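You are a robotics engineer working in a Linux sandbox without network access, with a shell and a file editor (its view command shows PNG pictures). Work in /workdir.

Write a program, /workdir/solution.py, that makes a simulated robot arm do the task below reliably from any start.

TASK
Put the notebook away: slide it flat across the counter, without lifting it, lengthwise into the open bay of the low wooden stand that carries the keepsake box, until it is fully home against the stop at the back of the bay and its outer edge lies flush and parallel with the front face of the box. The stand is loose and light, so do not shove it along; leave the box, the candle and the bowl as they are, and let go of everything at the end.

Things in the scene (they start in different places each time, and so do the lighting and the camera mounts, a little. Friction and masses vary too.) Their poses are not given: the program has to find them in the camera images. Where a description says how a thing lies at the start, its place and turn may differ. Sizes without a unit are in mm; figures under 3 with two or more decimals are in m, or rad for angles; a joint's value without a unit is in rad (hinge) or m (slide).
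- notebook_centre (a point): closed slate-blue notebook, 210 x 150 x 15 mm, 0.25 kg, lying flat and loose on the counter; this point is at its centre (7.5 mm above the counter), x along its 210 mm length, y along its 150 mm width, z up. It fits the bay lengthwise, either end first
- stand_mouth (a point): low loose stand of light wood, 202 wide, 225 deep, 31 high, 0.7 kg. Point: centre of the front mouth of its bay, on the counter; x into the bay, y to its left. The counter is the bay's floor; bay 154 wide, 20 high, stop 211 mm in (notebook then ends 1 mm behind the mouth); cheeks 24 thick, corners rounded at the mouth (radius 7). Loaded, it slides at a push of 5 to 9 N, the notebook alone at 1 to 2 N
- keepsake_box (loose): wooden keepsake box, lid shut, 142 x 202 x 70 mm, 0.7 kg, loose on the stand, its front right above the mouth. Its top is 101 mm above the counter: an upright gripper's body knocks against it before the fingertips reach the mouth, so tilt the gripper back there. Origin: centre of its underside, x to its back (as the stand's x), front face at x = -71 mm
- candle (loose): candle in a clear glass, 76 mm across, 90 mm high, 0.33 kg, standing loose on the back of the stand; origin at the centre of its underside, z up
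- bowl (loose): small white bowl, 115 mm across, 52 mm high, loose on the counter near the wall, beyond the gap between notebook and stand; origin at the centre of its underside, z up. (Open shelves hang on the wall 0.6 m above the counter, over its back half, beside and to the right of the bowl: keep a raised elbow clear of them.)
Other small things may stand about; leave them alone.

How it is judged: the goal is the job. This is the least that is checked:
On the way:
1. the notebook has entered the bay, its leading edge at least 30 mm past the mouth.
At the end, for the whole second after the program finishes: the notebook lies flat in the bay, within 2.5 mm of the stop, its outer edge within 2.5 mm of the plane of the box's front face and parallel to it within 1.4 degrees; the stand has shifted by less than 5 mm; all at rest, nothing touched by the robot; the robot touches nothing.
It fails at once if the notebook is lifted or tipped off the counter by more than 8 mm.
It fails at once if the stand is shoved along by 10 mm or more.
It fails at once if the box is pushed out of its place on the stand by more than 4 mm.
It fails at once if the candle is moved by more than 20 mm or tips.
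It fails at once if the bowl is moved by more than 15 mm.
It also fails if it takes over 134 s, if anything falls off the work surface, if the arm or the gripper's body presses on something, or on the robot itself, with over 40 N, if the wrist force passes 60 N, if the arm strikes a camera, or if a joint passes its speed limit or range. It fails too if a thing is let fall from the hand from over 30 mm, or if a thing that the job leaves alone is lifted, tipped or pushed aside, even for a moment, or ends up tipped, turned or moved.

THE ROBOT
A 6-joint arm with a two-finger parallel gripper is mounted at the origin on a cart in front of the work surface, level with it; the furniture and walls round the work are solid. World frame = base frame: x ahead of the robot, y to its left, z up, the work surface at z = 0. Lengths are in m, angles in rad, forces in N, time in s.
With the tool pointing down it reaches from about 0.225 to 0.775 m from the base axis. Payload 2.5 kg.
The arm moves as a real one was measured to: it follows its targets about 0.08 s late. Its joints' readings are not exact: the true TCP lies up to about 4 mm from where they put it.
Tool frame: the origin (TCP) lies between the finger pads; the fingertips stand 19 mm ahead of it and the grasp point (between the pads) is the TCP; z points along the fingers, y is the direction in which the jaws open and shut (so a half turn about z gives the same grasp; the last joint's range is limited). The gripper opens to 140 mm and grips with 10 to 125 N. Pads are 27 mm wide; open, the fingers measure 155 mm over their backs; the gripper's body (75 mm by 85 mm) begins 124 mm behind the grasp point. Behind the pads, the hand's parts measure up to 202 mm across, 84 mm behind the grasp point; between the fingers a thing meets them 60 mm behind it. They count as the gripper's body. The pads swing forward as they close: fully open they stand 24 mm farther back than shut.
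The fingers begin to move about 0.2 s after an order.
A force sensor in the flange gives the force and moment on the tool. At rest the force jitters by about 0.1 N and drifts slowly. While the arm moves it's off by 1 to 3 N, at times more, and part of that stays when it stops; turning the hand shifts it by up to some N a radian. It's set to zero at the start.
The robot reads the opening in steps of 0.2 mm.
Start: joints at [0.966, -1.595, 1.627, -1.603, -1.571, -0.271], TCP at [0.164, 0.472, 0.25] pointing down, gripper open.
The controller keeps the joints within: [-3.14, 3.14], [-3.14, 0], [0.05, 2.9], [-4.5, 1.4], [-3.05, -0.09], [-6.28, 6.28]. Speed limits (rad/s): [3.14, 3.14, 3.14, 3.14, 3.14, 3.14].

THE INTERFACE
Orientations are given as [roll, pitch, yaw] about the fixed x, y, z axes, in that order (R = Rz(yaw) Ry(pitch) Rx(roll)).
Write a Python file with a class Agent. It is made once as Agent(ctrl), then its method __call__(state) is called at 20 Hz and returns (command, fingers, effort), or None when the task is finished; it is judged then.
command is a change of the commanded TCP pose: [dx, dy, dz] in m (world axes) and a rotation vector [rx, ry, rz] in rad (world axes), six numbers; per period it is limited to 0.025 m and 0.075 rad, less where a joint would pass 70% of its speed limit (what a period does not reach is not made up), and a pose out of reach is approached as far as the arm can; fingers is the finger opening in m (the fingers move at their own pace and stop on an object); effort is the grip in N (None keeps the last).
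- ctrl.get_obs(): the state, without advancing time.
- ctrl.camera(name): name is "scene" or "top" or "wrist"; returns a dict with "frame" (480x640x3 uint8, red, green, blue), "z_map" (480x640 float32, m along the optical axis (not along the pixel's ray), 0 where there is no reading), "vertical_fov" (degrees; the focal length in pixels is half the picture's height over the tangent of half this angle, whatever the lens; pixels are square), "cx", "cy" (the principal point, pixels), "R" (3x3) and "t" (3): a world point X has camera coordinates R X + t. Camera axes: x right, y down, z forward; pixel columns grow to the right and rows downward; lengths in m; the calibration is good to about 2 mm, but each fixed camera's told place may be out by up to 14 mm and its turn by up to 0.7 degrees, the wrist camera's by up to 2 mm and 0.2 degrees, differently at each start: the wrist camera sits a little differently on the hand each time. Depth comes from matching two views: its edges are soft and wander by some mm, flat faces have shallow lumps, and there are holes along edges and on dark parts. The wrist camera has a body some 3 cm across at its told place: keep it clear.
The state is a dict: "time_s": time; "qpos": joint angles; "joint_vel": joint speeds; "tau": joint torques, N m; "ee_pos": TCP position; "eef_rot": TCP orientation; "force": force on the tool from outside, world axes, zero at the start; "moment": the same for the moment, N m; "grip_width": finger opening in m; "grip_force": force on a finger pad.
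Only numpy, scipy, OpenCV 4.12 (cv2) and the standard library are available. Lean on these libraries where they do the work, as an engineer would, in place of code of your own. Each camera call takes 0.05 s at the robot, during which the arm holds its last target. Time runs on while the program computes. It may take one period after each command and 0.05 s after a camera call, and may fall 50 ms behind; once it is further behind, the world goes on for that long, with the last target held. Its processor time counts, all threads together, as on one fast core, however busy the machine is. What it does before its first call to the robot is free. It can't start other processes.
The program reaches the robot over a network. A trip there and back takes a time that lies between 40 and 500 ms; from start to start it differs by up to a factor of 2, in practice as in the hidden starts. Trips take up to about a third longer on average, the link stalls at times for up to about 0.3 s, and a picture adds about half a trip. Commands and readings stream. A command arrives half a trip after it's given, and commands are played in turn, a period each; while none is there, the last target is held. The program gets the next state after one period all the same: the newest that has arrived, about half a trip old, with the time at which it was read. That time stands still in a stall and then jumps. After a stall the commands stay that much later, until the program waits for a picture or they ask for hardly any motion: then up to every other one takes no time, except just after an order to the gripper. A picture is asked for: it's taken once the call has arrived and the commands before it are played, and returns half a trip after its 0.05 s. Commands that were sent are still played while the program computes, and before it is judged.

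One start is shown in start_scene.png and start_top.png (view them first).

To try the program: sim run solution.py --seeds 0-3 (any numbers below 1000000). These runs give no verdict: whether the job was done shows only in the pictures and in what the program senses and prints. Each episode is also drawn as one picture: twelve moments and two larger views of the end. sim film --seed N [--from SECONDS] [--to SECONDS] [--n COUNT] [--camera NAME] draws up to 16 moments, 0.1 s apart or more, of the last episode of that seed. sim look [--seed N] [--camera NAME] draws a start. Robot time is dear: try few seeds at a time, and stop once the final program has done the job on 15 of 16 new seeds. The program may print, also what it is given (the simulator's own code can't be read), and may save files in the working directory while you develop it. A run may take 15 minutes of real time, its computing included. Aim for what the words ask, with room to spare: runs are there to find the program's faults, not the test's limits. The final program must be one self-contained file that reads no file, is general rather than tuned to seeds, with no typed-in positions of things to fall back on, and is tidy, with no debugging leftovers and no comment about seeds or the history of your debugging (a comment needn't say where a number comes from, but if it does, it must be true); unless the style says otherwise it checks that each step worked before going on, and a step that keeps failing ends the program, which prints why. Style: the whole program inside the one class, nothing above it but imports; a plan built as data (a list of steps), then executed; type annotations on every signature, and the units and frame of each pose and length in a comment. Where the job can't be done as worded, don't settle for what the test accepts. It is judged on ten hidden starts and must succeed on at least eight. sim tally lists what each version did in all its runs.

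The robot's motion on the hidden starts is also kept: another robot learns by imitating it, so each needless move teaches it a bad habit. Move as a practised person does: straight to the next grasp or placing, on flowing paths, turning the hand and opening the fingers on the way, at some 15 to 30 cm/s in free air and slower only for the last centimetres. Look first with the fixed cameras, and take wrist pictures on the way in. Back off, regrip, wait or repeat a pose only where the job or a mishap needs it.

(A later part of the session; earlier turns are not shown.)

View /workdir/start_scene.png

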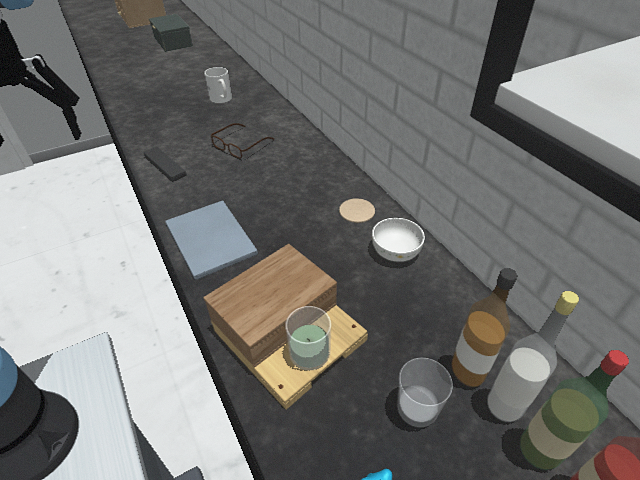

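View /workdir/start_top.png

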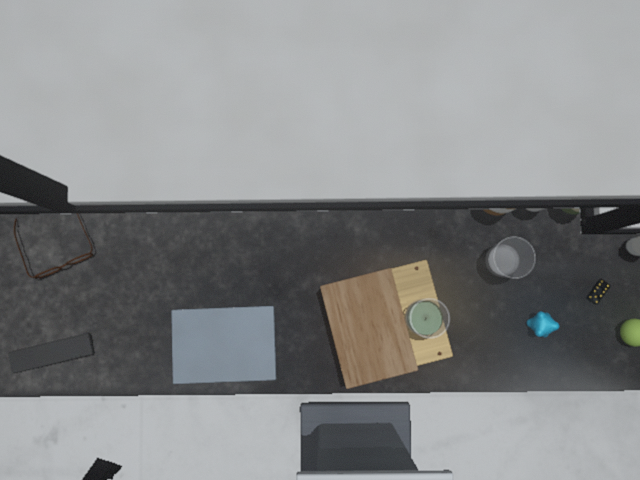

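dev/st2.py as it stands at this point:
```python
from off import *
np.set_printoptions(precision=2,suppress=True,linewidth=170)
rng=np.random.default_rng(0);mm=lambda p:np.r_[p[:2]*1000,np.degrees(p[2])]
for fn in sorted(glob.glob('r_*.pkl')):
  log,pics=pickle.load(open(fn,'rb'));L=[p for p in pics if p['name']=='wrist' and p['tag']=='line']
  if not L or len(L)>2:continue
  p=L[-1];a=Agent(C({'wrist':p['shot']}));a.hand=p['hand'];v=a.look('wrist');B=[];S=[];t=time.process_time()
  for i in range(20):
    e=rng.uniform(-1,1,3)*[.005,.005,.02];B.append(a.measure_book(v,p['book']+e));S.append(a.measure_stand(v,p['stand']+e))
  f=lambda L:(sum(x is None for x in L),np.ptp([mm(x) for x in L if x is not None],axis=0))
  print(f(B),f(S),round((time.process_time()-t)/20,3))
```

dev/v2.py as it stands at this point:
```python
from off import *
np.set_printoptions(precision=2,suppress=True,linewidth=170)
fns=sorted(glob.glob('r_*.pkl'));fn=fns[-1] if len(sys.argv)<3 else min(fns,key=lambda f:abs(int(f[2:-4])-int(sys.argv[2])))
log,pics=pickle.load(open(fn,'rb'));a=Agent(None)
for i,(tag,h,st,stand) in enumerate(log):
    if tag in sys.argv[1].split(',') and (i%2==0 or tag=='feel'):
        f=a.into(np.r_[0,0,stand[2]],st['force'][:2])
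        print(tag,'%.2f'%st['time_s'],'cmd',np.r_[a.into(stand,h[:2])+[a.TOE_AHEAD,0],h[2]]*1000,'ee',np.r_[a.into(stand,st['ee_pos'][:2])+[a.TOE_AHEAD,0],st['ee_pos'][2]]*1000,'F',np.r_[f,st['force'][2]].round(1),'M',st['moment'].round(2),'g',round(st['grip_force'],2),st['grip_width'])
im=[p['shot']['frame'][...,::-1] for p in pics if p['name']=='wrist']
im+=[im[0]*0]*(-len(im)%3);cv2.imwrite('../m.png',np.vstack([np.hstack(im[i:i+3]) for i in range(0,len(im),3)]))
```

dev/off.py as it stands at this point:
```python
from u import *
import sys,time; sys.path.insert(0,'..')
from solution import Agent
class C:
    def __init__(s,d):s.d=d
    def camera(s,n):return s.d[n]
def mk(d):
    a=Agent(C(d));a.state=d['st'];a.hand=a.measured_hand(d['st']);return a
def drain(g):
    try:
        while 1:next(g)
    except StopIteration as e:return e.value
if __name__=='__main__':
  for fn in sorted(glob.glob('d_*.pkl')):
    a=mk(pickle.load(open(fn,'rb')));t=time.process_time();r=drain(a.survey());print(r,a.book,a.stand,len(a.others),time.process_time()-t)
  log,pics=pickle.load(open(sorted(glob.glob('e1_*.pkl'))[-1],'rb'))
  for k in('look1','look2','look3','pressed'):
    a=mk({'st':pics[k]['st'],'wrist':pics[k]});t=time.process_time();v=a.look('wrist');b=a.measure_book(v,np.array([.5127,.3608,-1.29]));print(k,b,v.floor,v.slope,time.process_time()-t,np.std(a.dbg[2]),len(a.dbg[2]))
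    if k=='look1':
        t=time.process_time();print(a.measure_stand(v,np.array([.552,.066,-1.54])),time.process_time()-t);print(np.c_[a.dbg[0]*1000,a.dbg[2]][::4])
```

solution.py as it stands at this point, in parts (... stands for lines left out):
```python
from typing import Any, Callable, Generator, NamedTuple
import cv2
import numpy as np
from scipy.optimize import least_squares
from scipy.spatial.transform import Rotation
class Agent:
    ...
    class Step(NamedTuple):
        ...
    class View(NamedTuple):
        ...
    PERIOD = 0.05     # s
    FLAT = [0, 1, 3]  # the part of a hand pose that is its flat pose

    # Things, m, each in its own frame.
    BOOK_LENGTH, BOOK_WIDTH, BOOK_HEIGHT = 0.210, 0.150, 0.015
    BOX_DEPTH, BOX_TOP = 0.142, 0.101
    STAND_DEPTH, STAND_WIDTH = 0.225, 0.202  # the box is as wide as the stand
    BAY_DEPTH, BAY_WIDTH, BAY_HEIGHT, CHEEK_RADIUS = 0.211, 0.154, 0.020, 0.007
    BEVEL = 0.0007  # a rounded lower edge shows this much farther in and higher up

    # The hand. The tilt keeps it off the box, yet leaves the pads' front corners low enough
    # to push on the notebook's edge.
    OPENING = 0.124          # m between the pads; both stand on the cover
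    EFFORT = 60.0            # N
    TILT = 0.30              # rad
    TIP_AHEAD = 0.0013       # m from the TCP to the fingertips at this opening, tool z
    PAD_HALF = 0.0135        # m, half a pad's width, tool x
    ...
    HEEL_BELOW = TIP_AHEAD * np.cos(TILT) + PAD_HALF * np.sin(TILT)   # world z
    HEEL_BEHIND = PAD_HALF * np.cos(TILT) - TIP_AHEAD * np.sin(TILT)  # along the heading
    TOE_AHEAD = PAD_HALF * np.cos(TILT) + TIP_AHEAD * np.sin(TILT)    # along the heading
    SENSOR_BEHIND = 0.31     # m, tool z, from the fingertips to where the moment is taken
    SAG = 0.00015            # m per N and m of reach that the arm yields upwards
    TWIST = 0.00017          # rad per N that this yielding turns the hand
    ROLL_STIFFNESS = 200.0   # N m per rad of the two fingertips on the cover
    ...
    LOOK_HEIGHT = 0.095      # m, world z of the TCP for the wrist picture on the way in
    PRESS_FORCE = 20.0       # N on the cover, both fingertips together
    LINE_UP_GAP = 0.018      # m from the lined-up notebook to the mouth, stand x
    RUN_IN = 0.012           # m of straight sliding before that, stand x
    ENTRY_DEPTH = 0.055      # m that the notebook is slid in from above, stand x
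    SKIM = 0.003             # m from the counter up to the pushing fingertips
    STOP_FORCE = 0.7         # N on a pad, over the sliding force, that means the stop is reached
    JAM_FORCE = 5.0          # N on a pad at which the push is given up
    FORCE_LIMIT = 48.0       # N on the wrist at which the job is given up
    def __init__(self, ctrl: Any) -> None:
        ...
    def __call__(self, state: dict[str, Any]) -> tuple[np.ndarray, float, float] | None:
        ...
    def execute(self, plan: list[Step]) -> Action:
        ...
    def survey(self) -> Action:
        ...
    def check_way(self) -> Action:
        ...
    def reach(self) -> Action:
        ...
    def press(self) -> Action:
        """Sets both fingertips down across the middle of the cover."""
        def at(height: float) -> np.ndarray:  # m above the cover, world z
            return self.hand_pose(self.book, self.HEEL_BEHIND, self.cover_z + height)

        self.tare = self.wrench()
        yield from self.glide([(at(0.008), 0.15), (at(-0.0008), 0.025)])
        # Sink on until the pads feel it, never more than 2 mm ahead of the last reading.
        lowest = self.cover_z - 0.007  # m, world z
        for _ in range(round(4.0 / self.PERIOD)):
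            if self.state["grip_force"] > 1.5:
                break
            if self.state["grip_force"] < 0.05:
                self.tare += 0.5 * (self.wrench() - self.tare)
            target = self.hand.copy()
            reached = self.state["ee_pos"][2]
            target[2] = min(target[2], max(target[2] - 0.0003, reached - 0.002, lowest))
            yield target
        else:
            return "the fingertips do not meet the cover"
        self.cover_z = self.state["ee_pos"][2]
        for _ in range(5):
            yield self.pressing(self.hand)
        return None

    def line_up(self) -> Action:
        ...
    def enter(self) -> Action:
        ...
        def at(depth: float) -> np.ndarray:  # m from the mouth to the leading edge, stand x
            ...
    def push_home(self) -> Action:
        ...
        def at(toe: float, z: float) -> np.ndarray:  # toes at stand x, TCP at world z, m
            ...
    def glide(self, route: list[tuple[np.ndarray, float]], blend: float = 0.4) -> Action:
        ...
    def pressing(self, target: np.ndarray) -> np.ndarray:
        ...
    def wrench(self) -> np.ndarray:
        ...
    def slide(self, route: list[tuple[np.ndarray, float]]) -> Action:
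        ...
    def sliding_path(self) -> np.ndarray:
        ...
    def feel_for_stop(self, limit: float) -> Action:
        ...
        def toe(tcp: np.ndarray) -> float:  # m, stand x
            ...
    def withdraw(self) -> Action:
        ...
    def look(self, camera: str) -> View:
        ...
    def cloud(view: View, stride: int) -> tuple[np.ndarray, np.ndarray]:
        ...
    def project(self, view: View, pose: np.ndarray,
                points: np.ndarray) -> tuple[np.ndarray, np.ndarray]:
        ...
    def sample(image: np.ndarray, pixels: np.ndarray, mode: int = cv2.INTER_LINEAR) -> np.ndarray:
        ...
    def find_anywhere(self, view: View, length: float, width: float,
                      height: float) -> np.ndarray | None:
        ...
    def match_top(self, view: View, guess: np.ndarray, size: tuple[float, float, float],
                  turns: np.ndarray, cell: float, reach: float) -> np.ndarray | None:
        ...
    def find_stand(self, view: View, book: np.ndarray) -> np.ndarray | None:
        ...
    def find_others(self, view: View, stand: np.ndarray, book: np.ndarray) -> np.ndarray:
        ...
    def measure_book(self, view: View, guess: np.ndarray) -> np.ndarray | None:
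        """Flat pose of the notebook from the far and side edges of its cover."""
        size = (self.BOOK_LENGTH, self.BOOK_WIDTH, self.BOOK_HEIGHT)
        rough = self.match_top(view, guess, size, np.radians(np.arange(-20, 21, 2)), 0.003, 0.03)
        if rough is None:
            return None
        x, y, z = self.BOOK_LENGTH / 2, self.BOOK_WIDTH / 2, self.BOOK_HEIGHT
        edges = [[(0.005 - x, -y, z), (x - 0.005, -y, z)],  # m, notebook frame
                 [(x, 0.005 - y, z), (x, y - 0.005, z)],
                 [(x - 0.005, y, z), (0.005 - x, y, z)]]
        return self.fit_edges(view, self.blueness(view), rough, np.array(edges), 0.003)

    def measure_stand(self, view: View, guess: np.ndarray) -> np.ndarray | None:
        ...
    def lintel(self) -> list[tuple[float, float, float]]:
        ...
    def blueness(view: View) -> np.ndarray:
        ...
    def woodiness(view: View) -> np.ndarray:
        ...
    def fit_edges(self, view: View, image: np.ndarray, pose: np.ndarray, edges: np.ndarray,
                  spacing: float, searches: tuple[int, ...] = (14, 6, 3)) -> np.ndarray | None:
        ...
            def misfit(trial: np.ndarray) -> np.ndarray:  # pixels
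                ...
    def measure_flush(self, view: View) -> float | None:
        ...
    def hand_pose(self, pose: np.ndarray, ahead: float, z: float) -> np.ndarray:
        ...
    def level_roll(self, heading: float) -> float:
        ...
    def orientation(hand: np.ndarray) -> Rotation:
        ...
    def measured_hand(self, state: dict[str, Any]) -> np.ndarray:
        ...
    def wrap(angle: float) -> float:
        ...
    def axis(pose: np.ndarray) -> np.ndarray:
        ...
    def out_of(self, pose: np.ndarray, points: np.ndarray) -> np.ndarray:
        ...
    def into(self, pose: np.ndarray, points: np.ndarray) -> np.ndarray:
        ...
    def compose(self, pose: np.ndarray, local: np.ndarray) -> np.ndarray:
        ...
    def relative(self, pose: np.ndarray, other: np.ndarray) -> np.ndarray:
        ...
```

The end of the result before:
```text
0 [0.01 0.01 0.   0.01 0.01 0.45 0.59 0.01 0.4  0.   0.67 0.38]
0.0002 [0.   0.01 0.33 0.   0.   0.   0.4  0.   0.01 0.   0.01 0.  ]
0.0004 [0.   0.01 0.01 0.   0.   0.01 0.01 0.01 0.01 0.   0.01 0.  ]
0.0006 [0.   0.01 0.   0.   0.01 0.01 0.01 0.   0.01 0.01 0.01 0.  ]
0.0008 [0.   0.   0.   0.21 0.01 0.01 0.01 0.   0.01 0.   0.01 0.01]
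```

```bash
cd /workdir; python3 - <<'E'
s=open('solution.py').read()
def rep(a,b):
    global s
    assert s.count(a)==1,a
    s=s.replace(a,b)
rep("        x, y, z = self.BOOK_LENGTH / 2, self.BOOK_WIDTH / 2, self.BOOK_HEIGHT\n","        x, y, z = np.array(size) * [0.5, 0.5, 1.0] - self.COVER_BEVEL\n")
rep("    BEVEL = 0.0007  # a rounded lower edge shows this much farther in and higher up\n","    BEVEL = 0.0007        # a rounded lower edge shows this much farther in and higher up\n    COVER_BEVEL = 0.0005  # the cover's rounded edge shows this much farther in and lower down\n")
open('solution.py','w').write(s)
E
(cd dev; python3 st2.py); sim run solution.py --seeds 2000-2007; sim run solution.py --seeds 2008-2015
```

```text
(0, array([0.01, 0.  , 0.01])) (0, array([0.07, 0.18, 0.15])) 0.023
(0, array([0.01, 0.01, 0.01])) (0, array([0.02, 0.02, 0.01])) 0.021
(0, array([0.01, 0.03, 0.01])) (0, array([0.04, 0.03, 0.03])) 0.021
(0, array([0.01, 0.01, 0.01])) (0, array([0.01, 0.01, 0.01])) 0.021
(0, array([0.01, 0.02, 0.01])) (0, array([0.02, 0.03, 0.02])) 0.023
(0, array([0.01, 0.03, 0.01])) (0, array([0.04, 0.01, 0.04])) 0.022
(0, array([0.01, 0.01, 0.01])) (0, array([0.02, 0.03, 0.04])) 0.021
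(0, array([0.01, 0.01, 0.01])) (0, array([0.11, 0.19, 0.21])) 0.022
(0, array([0.02, 0.05, 0.01])) (0, array([0.02, 0.01, 0.02])) 0.021
(0, array([0.01, 0.03, 0.01])) (0, array([0.02, 0.02, 0.03])) 0.022
(0, array([0.01, 0.01, 0.01])) (0, array([0.05, 0.03, 0.07])) 0.024
(0, array([0.01, 0.01, 0.  ])) (0, array([0.03, 0.06, 0.06])) 0.023
seed 2000: ran (19.19 s)
  peaks (forces smoothed over 0.04 s; joint_speed as a share of its limit): {'wrist_N': 22.42, 'joint_speed': 0.17}
  printed:
    The notebook's outer edge lies 0.6 mm behind the mouth.
    Done: the notebook is home.
seed 2001: ran (17.48 s)
  peaks (forces smoothed over 0.04 s; joint_speed as a share of its limit): {'wrist_N': 24.85, 'joint_speed': 0.33}
  printed:
    The notebook's outer edge lies 0.7 mm behind the mouth.
    Done: the notebook is home.
seed 2002: ran (2.81 s)
  peaks (forces smoothed over 0.04 s; joint_speed as a share of its limit): {'wrist_N': 0.02, 'joint_speed': 0.0}
  printed:
    Stopped, could not find a clear way to the bay: something that must not be moved is in it, at x = 0.74 m, y = 0.24 m
seed 2003: ran (16.86 s)
  peaks (forces smoothed over 0.04 s; joint_speed as a share of its limit): {'wrist_N': 33.43, 'joint_speed': 0.25}
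  printed:
    The notebook's outer edge lies 0.1 mm behind the mouth.
    Done: the notebook is home.
seed 2004: ran (18.31 s)
  peaks (forces smoothed over 0.04 s; joint_speed as a share of its limit): {'wrist_N': 24.28, 'joint_speed': 0.27}
  printed:
    The notebook's outer edge lies 0.8 mm behind the mouth.
    Done: the notebook is home.
seed 2005: ran (17.74 s)
  peaks (forces smoothed over 0.04 s; joint_speed as a share of its limit): {'wrist_N': 22.72, 'joint_speed': 0.2}
  printed:
    The notebook's outer edge lies 1.2 mm behind the mouth.
    Done: the notebook is home.
seed 2006: ran (17.75 s)
  peaks (forces smoothed over 0.04 s; joint_speed as a share of its limit): {'wrist_N': 22.55, 'joint_speed': 0.29}
  printed:
    The notebook's outer edge lies 0.5 mm behind the mouth.
    Done: the notebook is home.
seed 2007: ran (16.32 s)
  peaks (forces smoothed over 0.04 s; joint_speed as a share of its limit): {'wrist_N': 23.96, 'joint_speed': 0.24}
  printed:
    The notebook's outer edge lies 0.8 mm behind the mouth.
    Done: the notebook is home.
seed 2000 drawn, picture: /workdir/pics/film_41_2000.png
seed 2001 drawn, picture: /workdir/pics/film_41_2001.png
seed 2003 drawn, picture: /workdir/pics/film_41_2003.png
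seed 2004 drawn, picture: /workdir/pics/film_41_2004.png
seed 2005 drawn, picture: /workdir/pics/film_41_2005.png
seed 2006 drawn, picture: /workdir/pics/film_41_2006.png
seed 2007 drawn, picture: /workdir/pics/film_41_2007.png
8 run
seed 2008: ran (17.28 s)
  peaks (forces smoothed over 0.04 s; joint_speed as a share of its limit): {'wrist_N': 22.7, 'joint_speed': 0.3}
  printed:
    The notebook's outer edge lies 0.8 mm behind the mouth.
    Done: the notebook is home.
seed 2009: ran (17.19 s, 0.05 s of it while the program computed)
  peaks (forces smoothed over 0.04 s; joint_speed as a share of its limit): {'wrist_N': 21.75, 'joint_speed': 0.27}
  printed:
    The notebook's outer edge lies 0.8 mm behind the mouth.
    Done: the notebook is home.
seed 2010: ran (18.39 s)
  peaks (forces smoothed over 0.04 s; joint_speed as a share of its limit): {'wrist_N': 23.92, 'joint_speed': 0.27}
  printed:
    The notebook's outer edge lies 0.1 mm behind the mouth.
    Done: the notebook is home.
seed 2011: ran (19.85 s)
  peaks (forces smoothed over 0.04 s; joint_speed as a share of its limit): {'wrist_N': 28.22, 'joint_speed': 0.25}
  printed:
    The notebook's outer edge lies 0.7 mm behind the mouth.
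    Done: the notebook is home.
seed 2012: ran (21.17 s)
  peaks (forces smoothed over 0.04 s; joint_speed as a share of its limit): {'wrist_N': 21.3, 'joint_speed': 0.25}
  printed:
    The notebook's outer edge lies 0.5 mm behind the mouth.
    Done: the notebook is home.
seed 2013: ran (16.47 s)
  peaks (forces smoothed over 0.04 s; joint_speed as a share of its limit): {'wrist_N': 39.46, 'joint_speed': 0.37}
  printed:
    The notebook's outer edge lies 0.4 mm behind the mouth.
    Done: the notebook is home.
seed 2014: ran (16.89 s)
  peaks (forces smoothed over 0.04 s; joint_speed as a share of its limit): {'wrist_N': 45.6, 'joint_speed': 0.23}
  printed:
    The notebook's outer edge lies 0.7 mm behind the mouth.
    Done: the notebook is home.
seed 2015: ran (18.94 s)
  peaks (forces smoothed over 0.04 s; joint_speed as a share of its limit): {'wrist_N': 24.46, 'joint_speed': 0.27}
  printed:
    The notebook's outer edge lies 0.6 mm behind the mouth.
    Done: the notebook is home.
seed 2008 drawn, picture: /workdir/pics/film_49_2008.png
seed 2009 drawn, picture: /workdir/pics/film_49_2009.png
seed 2010 drawn, picture: /workdir/pics/film_49_2010.png
seed 2011 drawn, picture: /workdir/pics/film_49_2011.png
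seed 2012 drawn, picture: /workdir/pics/film_49_2012.png
seed 2013 drawn, picture: /workdir/pics/film_49_2013.png
seed 2014 drawn, picture: /workdir/pics/film_49_2014.png
seed 2015 drawn, picture: /workdir/pics/film_49_2015.png
8 run
```

```bash
cd /workdir; sim run dev/dbg.py --seeds 2002; sim run dev/dbg.py --seeds 2014; cd dev; python3 v2.py press,line,enter | cut -c1-150; python3 - <<'E'
from off import *
log,pics=pickle.load(open(sorted(glob.glob('r_*.pkl'))[-2],'rb'))
a=Agent(C({p['name']:p['shot'] for p in pics}));a.hand=pics[0]['hand'];drain(a.survey());v=a.look('scene');s=a.find_stand(v,a.book)
X,Y=np.meshgrid(np.arange(-.45,.15,.0007),np.arange(.25,-.3,-.0007))
im=a.sample(v.colour,a.project(v,s,np.dstack([X,Y,X*0+.004]))[0])[...,::-1].copy()
px=lambda x,y:(int((x+.45)/.0007),int((.25-y)/.0007))
cv2.rectangle(im,px(-.21,.075),px(0,-.075),(0,255,0),1)
for p in a.sliding_path()[::4]:
    q=a.out_of(p,np.array([[.105,.075],[-.105,.075],[-.105,-.075],[.105,-.075]]));cv2.polylines(im,[np.array([px(*k) for k in q])],True,(255,255,0))
for x,y in a.others:cv2.circle(im,px(x,y),1,(0,0,255))
cv2.imwrite('../m.png',im)
E
```

View /workdir/m.png

```text
seed 2002: ran (2.9 s, 0.09 s of it while the program computed)
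  peaks (forces smoothed over 0.04 s; joint_speed as a share of its limit): {'wrist_N': 0.02, 'joint_speed': 0.0}
  printed:
    start rel [-150.15  -86.49    6.38] stand [ 606.02   50.95 -109.98]
    clear mm -12
    Stopped, could not find a clear way to the bay: something that must not be moved is in it, at x = 0.74 m, y = 0.24 m
    t_end 0.0 1799216608311
1 run
seed 2014: ran (18.75 s, 0.09 s of it while the program computed)
  peaks (forces smoothed over 0.04 s; joint_speed as a share of its limit): {'wrist_N': 45.79, 'joint_speed': 0.23}
  printed:
    start rel [-146.44    9.55   -3.18] stand [511.4   81.21 -87.  ]
    clear mm 123
    cover err mm 1.90 roll mrad 1.7
    slip [-1.38  0.98  0.08] stand upd [ 0.52 -0.95 -0.27] rel [-124.9     1.34    0.36] trim 1.8
    base 0.48 contact -1.50 stop at toe -1.23 cmd -0.06
    proud -0.54 stand moved [-0.17 -0.    0.18]
    The notebook's outer edge lies 0.5 mm behind the mouth.
    Done: the notebook is home.
    t_end 15.9167 1799216629293
seed 2014 drawn, picture: /workdir/pics/film_51_2014.png
1 run
press 3.28 cmd [-116.8     6.28   94.81] ee [-160.79  -48.12  120.07] F [ 0.7 -0.   0.5] M [ 0.47 -0.06  0.01] g 0.0 0.12397
press 4.08 cmd [-116.97    6.39   91.79] ee [-116.79    6.27   95.  ] F [-0.2 -0.1  0.1] M [0.56 0.   0.01] g 0.0 0.12397
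press 4.19 cmd [-117.47    6.73   82.7 ] ee [-116.79    6.27   95.  ] F [-0.2 -0.3  0.2] M [0.56 0.   0.01] g 0.0 0.12397
press 4.27 cmd [-118.24    7.24   68.81] ee [-116.79    6.27   95.  ] F [-0.1 -0.2  0.2] M [0.56 0.01 0.  ] g 0.0 0.12397
press 4.38 cmd [-119.07    7.79   53.84] ee [-116.79    6.27   95.  ] F [ 0.1 -0.1 -0. ] M [ 0.57 -0.01 -0.  ] g 0.0 0.12397
press 4.49 cmd [-119.86    8.32   39.52] ee [-116.8     6.29   94.9 ] F [-0.1  0.2  0.2] M [0.56 0.01 0.01] g 0.0 0.12397
press 4.59 cmd [-120.42    8.69   28.62] ee [-116.95    6.43   93.41] F [0.  0.1 1.1] M [0.54 0.01 0.  ] g 0.0 0.12397
press 4.69 cmd [-120.64    8.84   22.79] ee [-117.31    6.78   87.22] F [-0.5  0.9  1.9] M [ 0.54  0.01 -0.  ] g 0.0 0.12397
press 4.78 cmd [-120.67    8.85   19.9 ] ee [-117.9     7.18   76.44] F [-0.5 -0.3  1.6] M [ 0.55 -0.    0.01] g 0.0 0.12397
press 4.89 cmd [-120.67    8.85   17.78] ee [-118.74    7.63   60.62] F [-0.2  0.3  1.4] M [ 0.6  -0.02  0.  ] g 0.0 0.12397
press 4.99 cmd [-120.67    8.85   16.59] ee [-119.52    8.11   45.88] F [-0.   0.3 -0.5] M [ 0.59 -0.01 -0.  ] g 0.0 0.12397
press 5.08 cmd [-120.67    8.85   16.28] ee [-120.1     8.39   34.1 ] F [-0.4 -0.3  0.6] M [0.6 0.  0. ] g 0.0 0.12397
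press 5.18 cmd [-120.67    8.85   16.27] ee [-120.48    8.59   25.62] F [-1.3 -0.  -0.3] M [ 0.6  -0.01  0.01] g 0.0 0.12397
press 5.28 cmd [-120.67    8.85   16.27] ee [-120.61    8.73   21.5 ] F [-0.8 -0.4  0.6] M [ 0.6  -0.02  0.01] g 0.0 0.12397
press 5.38 cmd [-120.67    8.85   16.67] ee [-120.62    9.01   19.44] F [-0.9 -6.3 19.9] M [-0.99  2.21 -0.6 ] g 9.84 0.12397
press 5.48 cmd [-120.67    8.85   17.47] ee [-120.65    9.25   18.9 ] F [ -0.4 -13.5  37.9] M [-2.65  4.92 -1.3 ] g 18.73 0.12397
press 5.59 cmd [-120.67    8.85   17.29] ee [-120.67    9.33   18.71] F [  0.2 -16.3  43.7] M [-3.23  5.89 -1.57] g 21.51 0.12397
line 5.69 cmd [-119.82    8.2    17.16] ee [-120.68    9.5    18.74] F [  0.4 -14.   42. ] M [-3.08  5.23 -1.26] g 20.61 0.12397
line 5.79 cmd [-115.72    5.35   17.12] ee [-120.68    9.54   18.74] F [  0.2 -13.8  41.7] M [-3.08  5.23 -1.26] g 20.61 0.12397
line 5.89 cmd [-109.03    1.75   17.13] ee [-120.66    9.51   18.79] F [  0.6 -13.   38.4] M [-2.87  4.77 -1.17] g 18.86 0.12397
line 5.99 cmd [-103.01    0.11   17.24] ee [-120.64    9.44   19.04] F [ 0.8 -9.6 27.8] M [-2.04  3.24 -0.84] g 13.65 0.12397
line 6.07 cmd [-99.19   0.    17.36] ee [-120.64    9.44   19.11] F [ 0.7 -9.4 26.5] M [-1.94  2.95 -0.81] g 13.19 0.12397
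line 6.19 cmd [-97.49  -0.    17.4 ] ee [-120.47    9.43   19.06] F [-2.  -8.1 27.7] M [-1.15  2.46 -0.97] g 13.89 0.12397
line 6.28 cmd [-97.21   0.    17.42] ee [-119.16    8.76   19.09] F [-7.4  3.1 21.5] M [ 1.17 -0.66 -0.03] g 10.27 0.12397
enter 7.15 cmd [-97.44   0.38  17.47] ee [-98.65   1.91  19.16] F [-8.   0.7 21. ] M [ 1.24  0.1  -0.02] g 10.32 0.12397
enter 7.28 cmd [-95.88   0.18  17.5 ] ee [-98.65   1.92  19.17] F [-8.1  0.7 20.8] M [ 1.25  0.1  -0.01] g 10.32 0.12397
enter 7.36 cmd [-92.72  -0.23  17.52] ee [-98.65   1.92  19.16] F [-8.   0.3 20.5] M [ 1.23  0.1  -0.02] g 10.32 0.12397
enter 7.47 cmd [-88.8   -0.67  17.53] ee [-98.65   1.91  19.16] F [-8.   0.5 20.9] M [ 1.25  0.09 -0.02] g 10.32 0.12397
enter 7.58 cmd [-84.81  -0.93  17.54] ee [-98.65   1.91  19.17] F [-8.1  0.5 20.7] M [ 1.27  0.1  -0.01] g 10.3 0.12397
enter 7.67 cmd [-80.82  -1.    17.55] ee [-98.53   1.89  19.18] F [-8.   1.  20.5] M [1.28 0.03 0.03] g 10.05 0.12397
enter 7.77 cmd [-76.82  -1.    17.57] ee [-97.57   1.77  19.19] F [-7.8  1.1 19.5] M [ 1.28 -0.06  0.07] g 9.84 0.12397
enter 7.86 cmd [-72.38  -1.    17.58] ee [-95.35   1.48  19.2 ] F [-7.6  0.4 19.4] M [ 1.27 -0.07  0.09] g 9.76 0.12397
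enter 7.97 cmd [-66.02  -1.    17.59] ee [-91.63   1.02  19.19] F [-7.7  1.  19.8] M [ 1.25 -0.03  0.07] g 9.74 0.12397
enter 8.05 cmd [-57.23  -1.    17.6 ] ee [-88.45   0.71  19.19] F [-7.4  0.7 19.7] M [1.25 0.02 0.03] g 9.78 0.12397
enter 8.17 cmd [-47.3  -1.   17.6] ee [-83.81   0.47  19.18] F [-7.5  0.2 20.3] M [1.27 0.12 0.  ] g 9.85 0.12397
enter 8.28 cmd [-37.38  -1.    17.61] ee [-79.46   0.41  19.19] F [-7.8  0.8 20.4] M [ 1.26  0.18 -0.01] g 9.86 0.12397
enter 8.38 cmd [-28.88  -1.    17.6 ] ee [-75.25   0.36  19.15] F [-7.8  0.2 20.1] M [ 1.27  0.23 -0.01] g 9.79 0.12397
enter 8.47 cmd [-24.11  -1.    17.58] ee [-70.35   0.35  19.13] F [-7.7  0.1 19.2] M [1.28 0.27 0.  ] g 9.63 0.12397
enter 8.57 cmd [-22.88  -1.    17.57] ee [-62.8    0.36  19.13] F [-7.9  0.3 19.1] M [1.29 0.26 0.  ] g 9.62 0.12397
```

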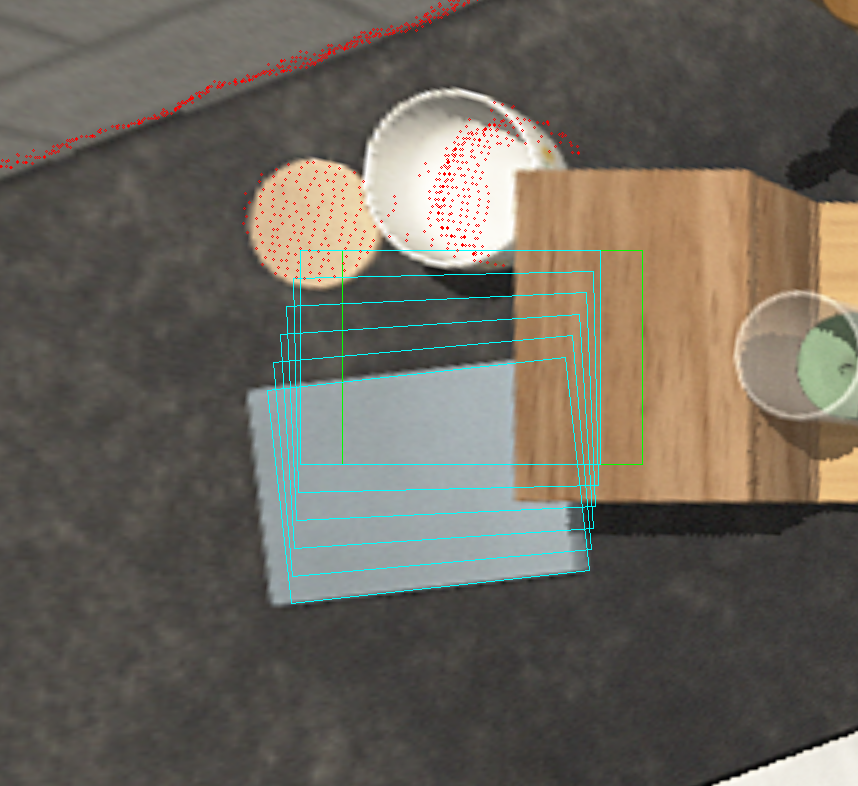

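```bash
cd /workdir; python3 - <<'E'
s=open('solution.py').read()
def rep(a,b):
    global s
    assert s.count(a)==1,a
    s=s.replace(a,b)
rep("(at(0.008), 0.15), (at(-0.0008), 0.025)])","(at(0.009), 0.15), (at(0.0025), 0.03)])")
rep('''never more than 2 mm ahead of the last reading.
        lowest = self.cover_z - 0.007  # m, world z
''','''never much below the last height known to be free.
        free, lowest = self.hand[2], self.cover_z - 0.007  # m, world z
''')
rep('''            reached = self.state["ee_pos"][2]
            target[2] = min(target[2], max(target[2] - 0.0003, reached - 0.002, lowest))
''','''            free = min(free, self.state["ee_pos"][2])
            target[2] = max(target[2] - 0.00025, free - 0.0018, lowest)
''')
rep("for _ in range(5):\n            yield self.pressing","for _ in range(3):\n            yield self.pressing")
open('solution.py','w').write(s)
E
sim run solution.py --seeds 2014 | grep -v drawn; sim run solution.py --seeds 3000-3007 | grep -v drawn
```

```text
seed 2014: ran (16.94 s)
  peaks (forces smoothed over 0.04 s; joint_speed as a share of its limit): {'wrist_N': 26.03, 'joint_speed': 0.23}
  printed:
    The notebook's outer edge lies 0.5 mm behind the mouth.
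    Done: the notebook is home.
1 run
seed 3000: ran (17.62 s)
  peaks (forces smoothed over 0.04 s; joint_speed as a share of its limit): {'wrist_N': 22.14, 'joint_speed': 0.28}
  printed:
    The notebook's outer edge lies 0.8 mm behind the mouth.
    Done: the notebook is home.
seed 3001: ran (20.42 s)
  peaks (forces smoothed over 0.04 s; joint_speed as a share of its limit): {'wrist_N': 23.52, 'joint_speed': 0.29}
  printed:
    The notebook's outer edge lies 0.9 mm behind the mouth.
    Done: the notebook is home.
seed 3002: ran (18.07 s)
  peaks (forces smoothed over 0.04 s; joint_speed as a share of its limit): {'wrist_N': 21.06, 'joint_speed': 0.17}
  printed:
    The notebook's outer edge lies 0.5 mm behind the mouth.
    Done: the notebook is home.
seed 3003: ran (20.73 s)
  peaks (forces smoothed over 0.04 s; joint_speed as a share of its limit): {'wrist_N': 21.44, 'joint_speed': 0.21}
  printed:
    The notebook's outer edge lies 0.5 mm behind the mouth.
    Done: the notebook is home.
seed 3004: ran (20.03 s)
  peaks (forces smoothed over 0.04 s; joint_speed as a share of its limit): {'wrist_N': 22.49, 'joint_speed': 0.24}
  printed:
    The notebook's outer edge lies 0.7 mm behind the mouth.
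    Done: the notebook is home.
seed 3005: ran (20.95 s)
  peaks (forces smoothed over 0.04 s; joint_speed as a share of its limit): {'wrist_N': 21.1, 'joint_speed': 0.25}
  printed:
    The notebook's outer edge lies 0.9 mm behind the mouth.
    Done: the notebook is home.
seed 3006: ran (19.83 s)
  peaks (forces smoothed over 0.04 s; joint_speed as a share of its limit): {'wrist_N': 21.19, 'joint_speed': 0.2}
  printed:
    The notebook's outer edge lies 0.6 mm behind the mouth.
    Done: the notebook is home.
seed 3007: ran (16.75 s)
  peaks (forces smoothed over 0.04 s; joint_speed as a share of its limit): {'wrist_N': 23.83, 'joint_speed': 0.27}
  printed:
    The notebook's outer edge lies 0.5 mm behind the mouth.
    Done: the notebook is home.
8 run
```

```bash
cd /workdir; sim run solution.py --seeds 3008-3015 | grep -v drawn; python3 -c "
import cv2,numpy as np,glob
im=[]
for i in range(3000,3016):
    f=glob.glob(f'pics/film_*_{i}.png')
    if f:
        a=cv2.imread(f[-1]);im.append(np.hstack([a[:225,:300],a[450:675,900:],cv2.resize(a[675:,:600],(300,225),interpolation=cv2.INTER_AREA)]))
    else: im.append(np.zeros((225,900,3),np.uint8))
cv2.imwrite('m.png',np.vstack([np.hstack(im[i:i+2]) for i in range(0,16,2)]))"; sim tally | tail -8
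```

View /workdir/m.png

```text
seed 3008: ran (2.81 s)
  peaks (forces smoothed over 0.04 s; joint_speed as a share of its limit): {'wrist_N': 0.02, 'joint_speed': 0.0}
  printed:
    Stopped, could not find a clear way to the bay: something that must not be moved is in it, at x = 0.61 m, y = 0.15 m
seed 3009: ran (18.8 s)
  peaks (forces smoothed over 0.04 s; joint_speed as a share of its limit): {'wrist_N': 21.43, 'joint_speed': 0.25}
  printed:
    The notebook's outer edge lies 0.5 mm behind the mouth.
    Done: the notebook is home.
seed 3010: ran (20.34 s)
  peaks (forces smoothed over 0.04 s; joint_speed as a share of its limit): {'wrist_N': 21.55, 'joint_speed': 0.22}
  printed:
    The notebook's outer edge lies 0.6 mm behind the mouth.
    Done: the notebook is home.
seed 3011: ran (16.75 s)
  peaks (forces smoothed over 0.04 s; joint_speed as a share of its limit): {'wrist_N': 21.52, 'joint_speed': 0.23}
  printed:
    The notebook's outer edge lies 0.6 mm behind the mouth.
    Done: the notebook is home.
seed 3012: ran (18.07 s)
  peaks (forces smoothed over 0.04 s; joint_speed as a share of its limit): {'wrist_N': 20.23, 'joint_speed': 0.26}
  printed:
    The notebook's outer edge lies 0.4 mm behind the mouth.
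    Done: the notebook is home.
seed 3013: ran (20.58 s)
  peaks (forces smoothed over 0.04 s; joint_speed as a share of its limit): {'wrist_N': 23.79, 'joint_speed': 0.21}
  printed:
    The notebook's outer edge lies 0.7 mm behind the mouth.
    Done: the notebook is home.
seed 3014: ran (21.87 s)
  peaks (forces smoothed over 0.04 s; joint_speed as a share of its limit): {'wrist_N': 23.13, 'joint_speed': 0.27}
  printed:
    The notebook's outer edge lies 0.2 mm behind the mouth.
    Done: the notebook is home.
seed 3015: ran (18.51 s)
  peaks (forces smoothed over 0.04 s; joint_speed as a share of its limit): {'wrist_N': 21.75, 'joint_speed': 0.17}
  printed:
    The notebook's outer edge lies 0.6 mm behind the mouth.
    Done: the notebook is home.
8 run
version 4, dev/dbg.py: 3 runs, on seeds 14,24,43; peak wrist force 25 N, highest fall 0 mm, largest shift of a thing to be left alone 1 mm
version 5, dev/dbg.py: 1 runs, on seeds 43; peak wrist force 23 N, highest fall 0 mm, largest shift of a thing to be left alone 0 mm
version 6, dev/dbg2.py: 5 runs, on seeds 20,31,78,97,139; peak wrist force 24 N, highest fall 0 mm, largest shift of a thing to be left alone 1 mm
version 7, dev/dbg2.py: 8 runs, on seeds 31,60,74,89,97,106,112,151; peak wrist force 26 N, highest fall 0 mm, largest shift of a thing to be left alone 0 mm
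version 8, solution.py: 8 runs, on seeds 1000-1007; peak wrist force 31 N, highest fall 0 mm, largest shift of a thing to be left alone 0 mm
version 9, solution.py: 16 runs, on seeds 2000-2015; peak wrist force 46 N, highest fall 0 mm, largest shift of a thing to be left alone 0 mm
version 10, dev/dbg.py: 2 runs, on seeds 2002,2014; peak wrist force 46 N, highest fall 0 mm, largest shift of a thing to be left alone 0 mm
version 11, solution.py as it stands: 17 runs, on seeds 2014,3000-3015; peak wrist force 26 N, highest fall 0 mm, largest shift of a thing to be left alone 0 mm
```

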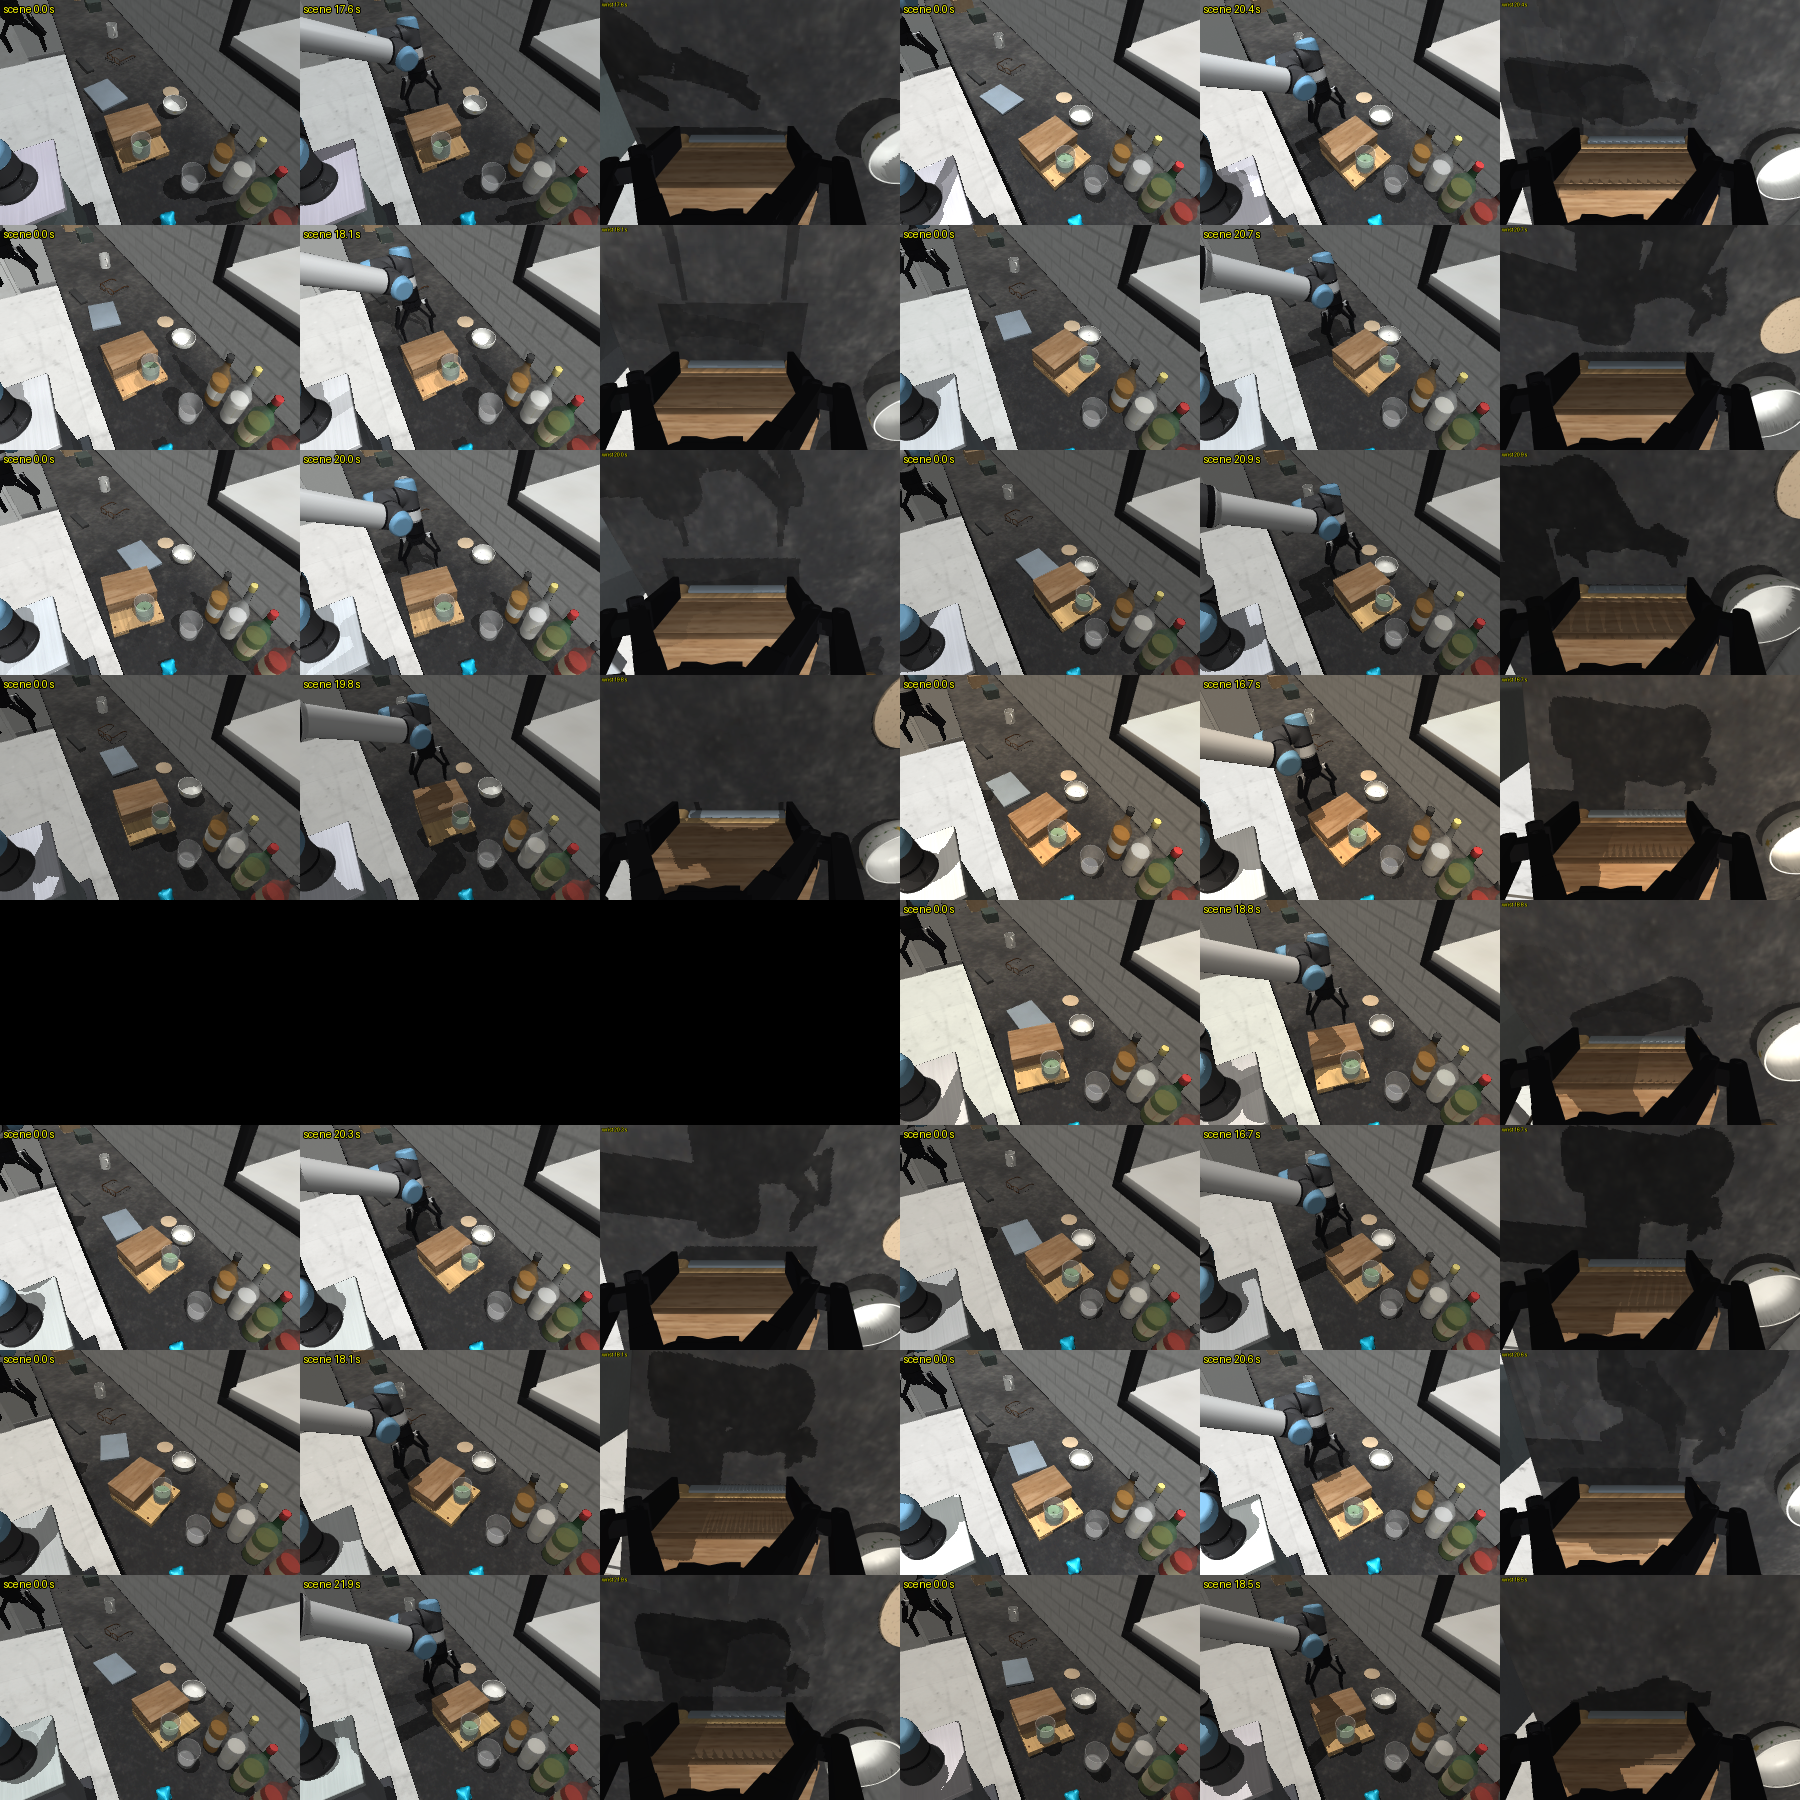

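```bash
cd /workdir; f=$(sim look --seed 3008 --camera top | awk '{print $2}'); cp $f m.png; sim tally | head -5; grep -n -i -E "seed|dbg|debug|open\(|pickle" solution.py; head -9 solution.py; awk 'length>100' solution.py; wc -l solution.py
```

View /workdir/m.png

```text
version 1, dev/dump.py: 6 runs, on seeds 0-5; peak wrist force 0 N, highest fall 0 mm, largest shift of a thing to be left alone 0 mm
version 2, dev/e1.py: 1 runs, on seeds 0; peak wrist force 26 N, highest fall 0 mm, largest shift of a thing to be left alone 0 mm
version 3, dev/dbg.py: 1 runs, on seeds 0; peak wrist force 17 N, highest fall 0 mm, largest shift of a thing to be left alone 0 mm
version 4, dev/dbg.py: 3 runs, on seeds 14,24,43; peak wrist force 25 N, highest fall 0 mm, largest shift of a thing to be left alone 1 mm
version 5, dev/dbg.py: 1 runs, on seeds 43; peak wrist force 23 N, highest fall 0 mm, largest shift of a thing to be left alone 0 mm
from typing import Any, Callable, Generator, NamedTuple

import cv2
import numpy as np
from scipy.optimize import least_squares
from scipy.spatial.transform import Rotation


class Agent:
675 solution.py
```

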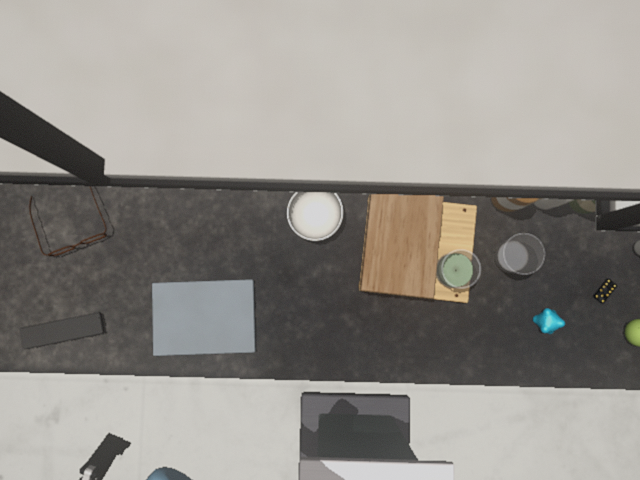

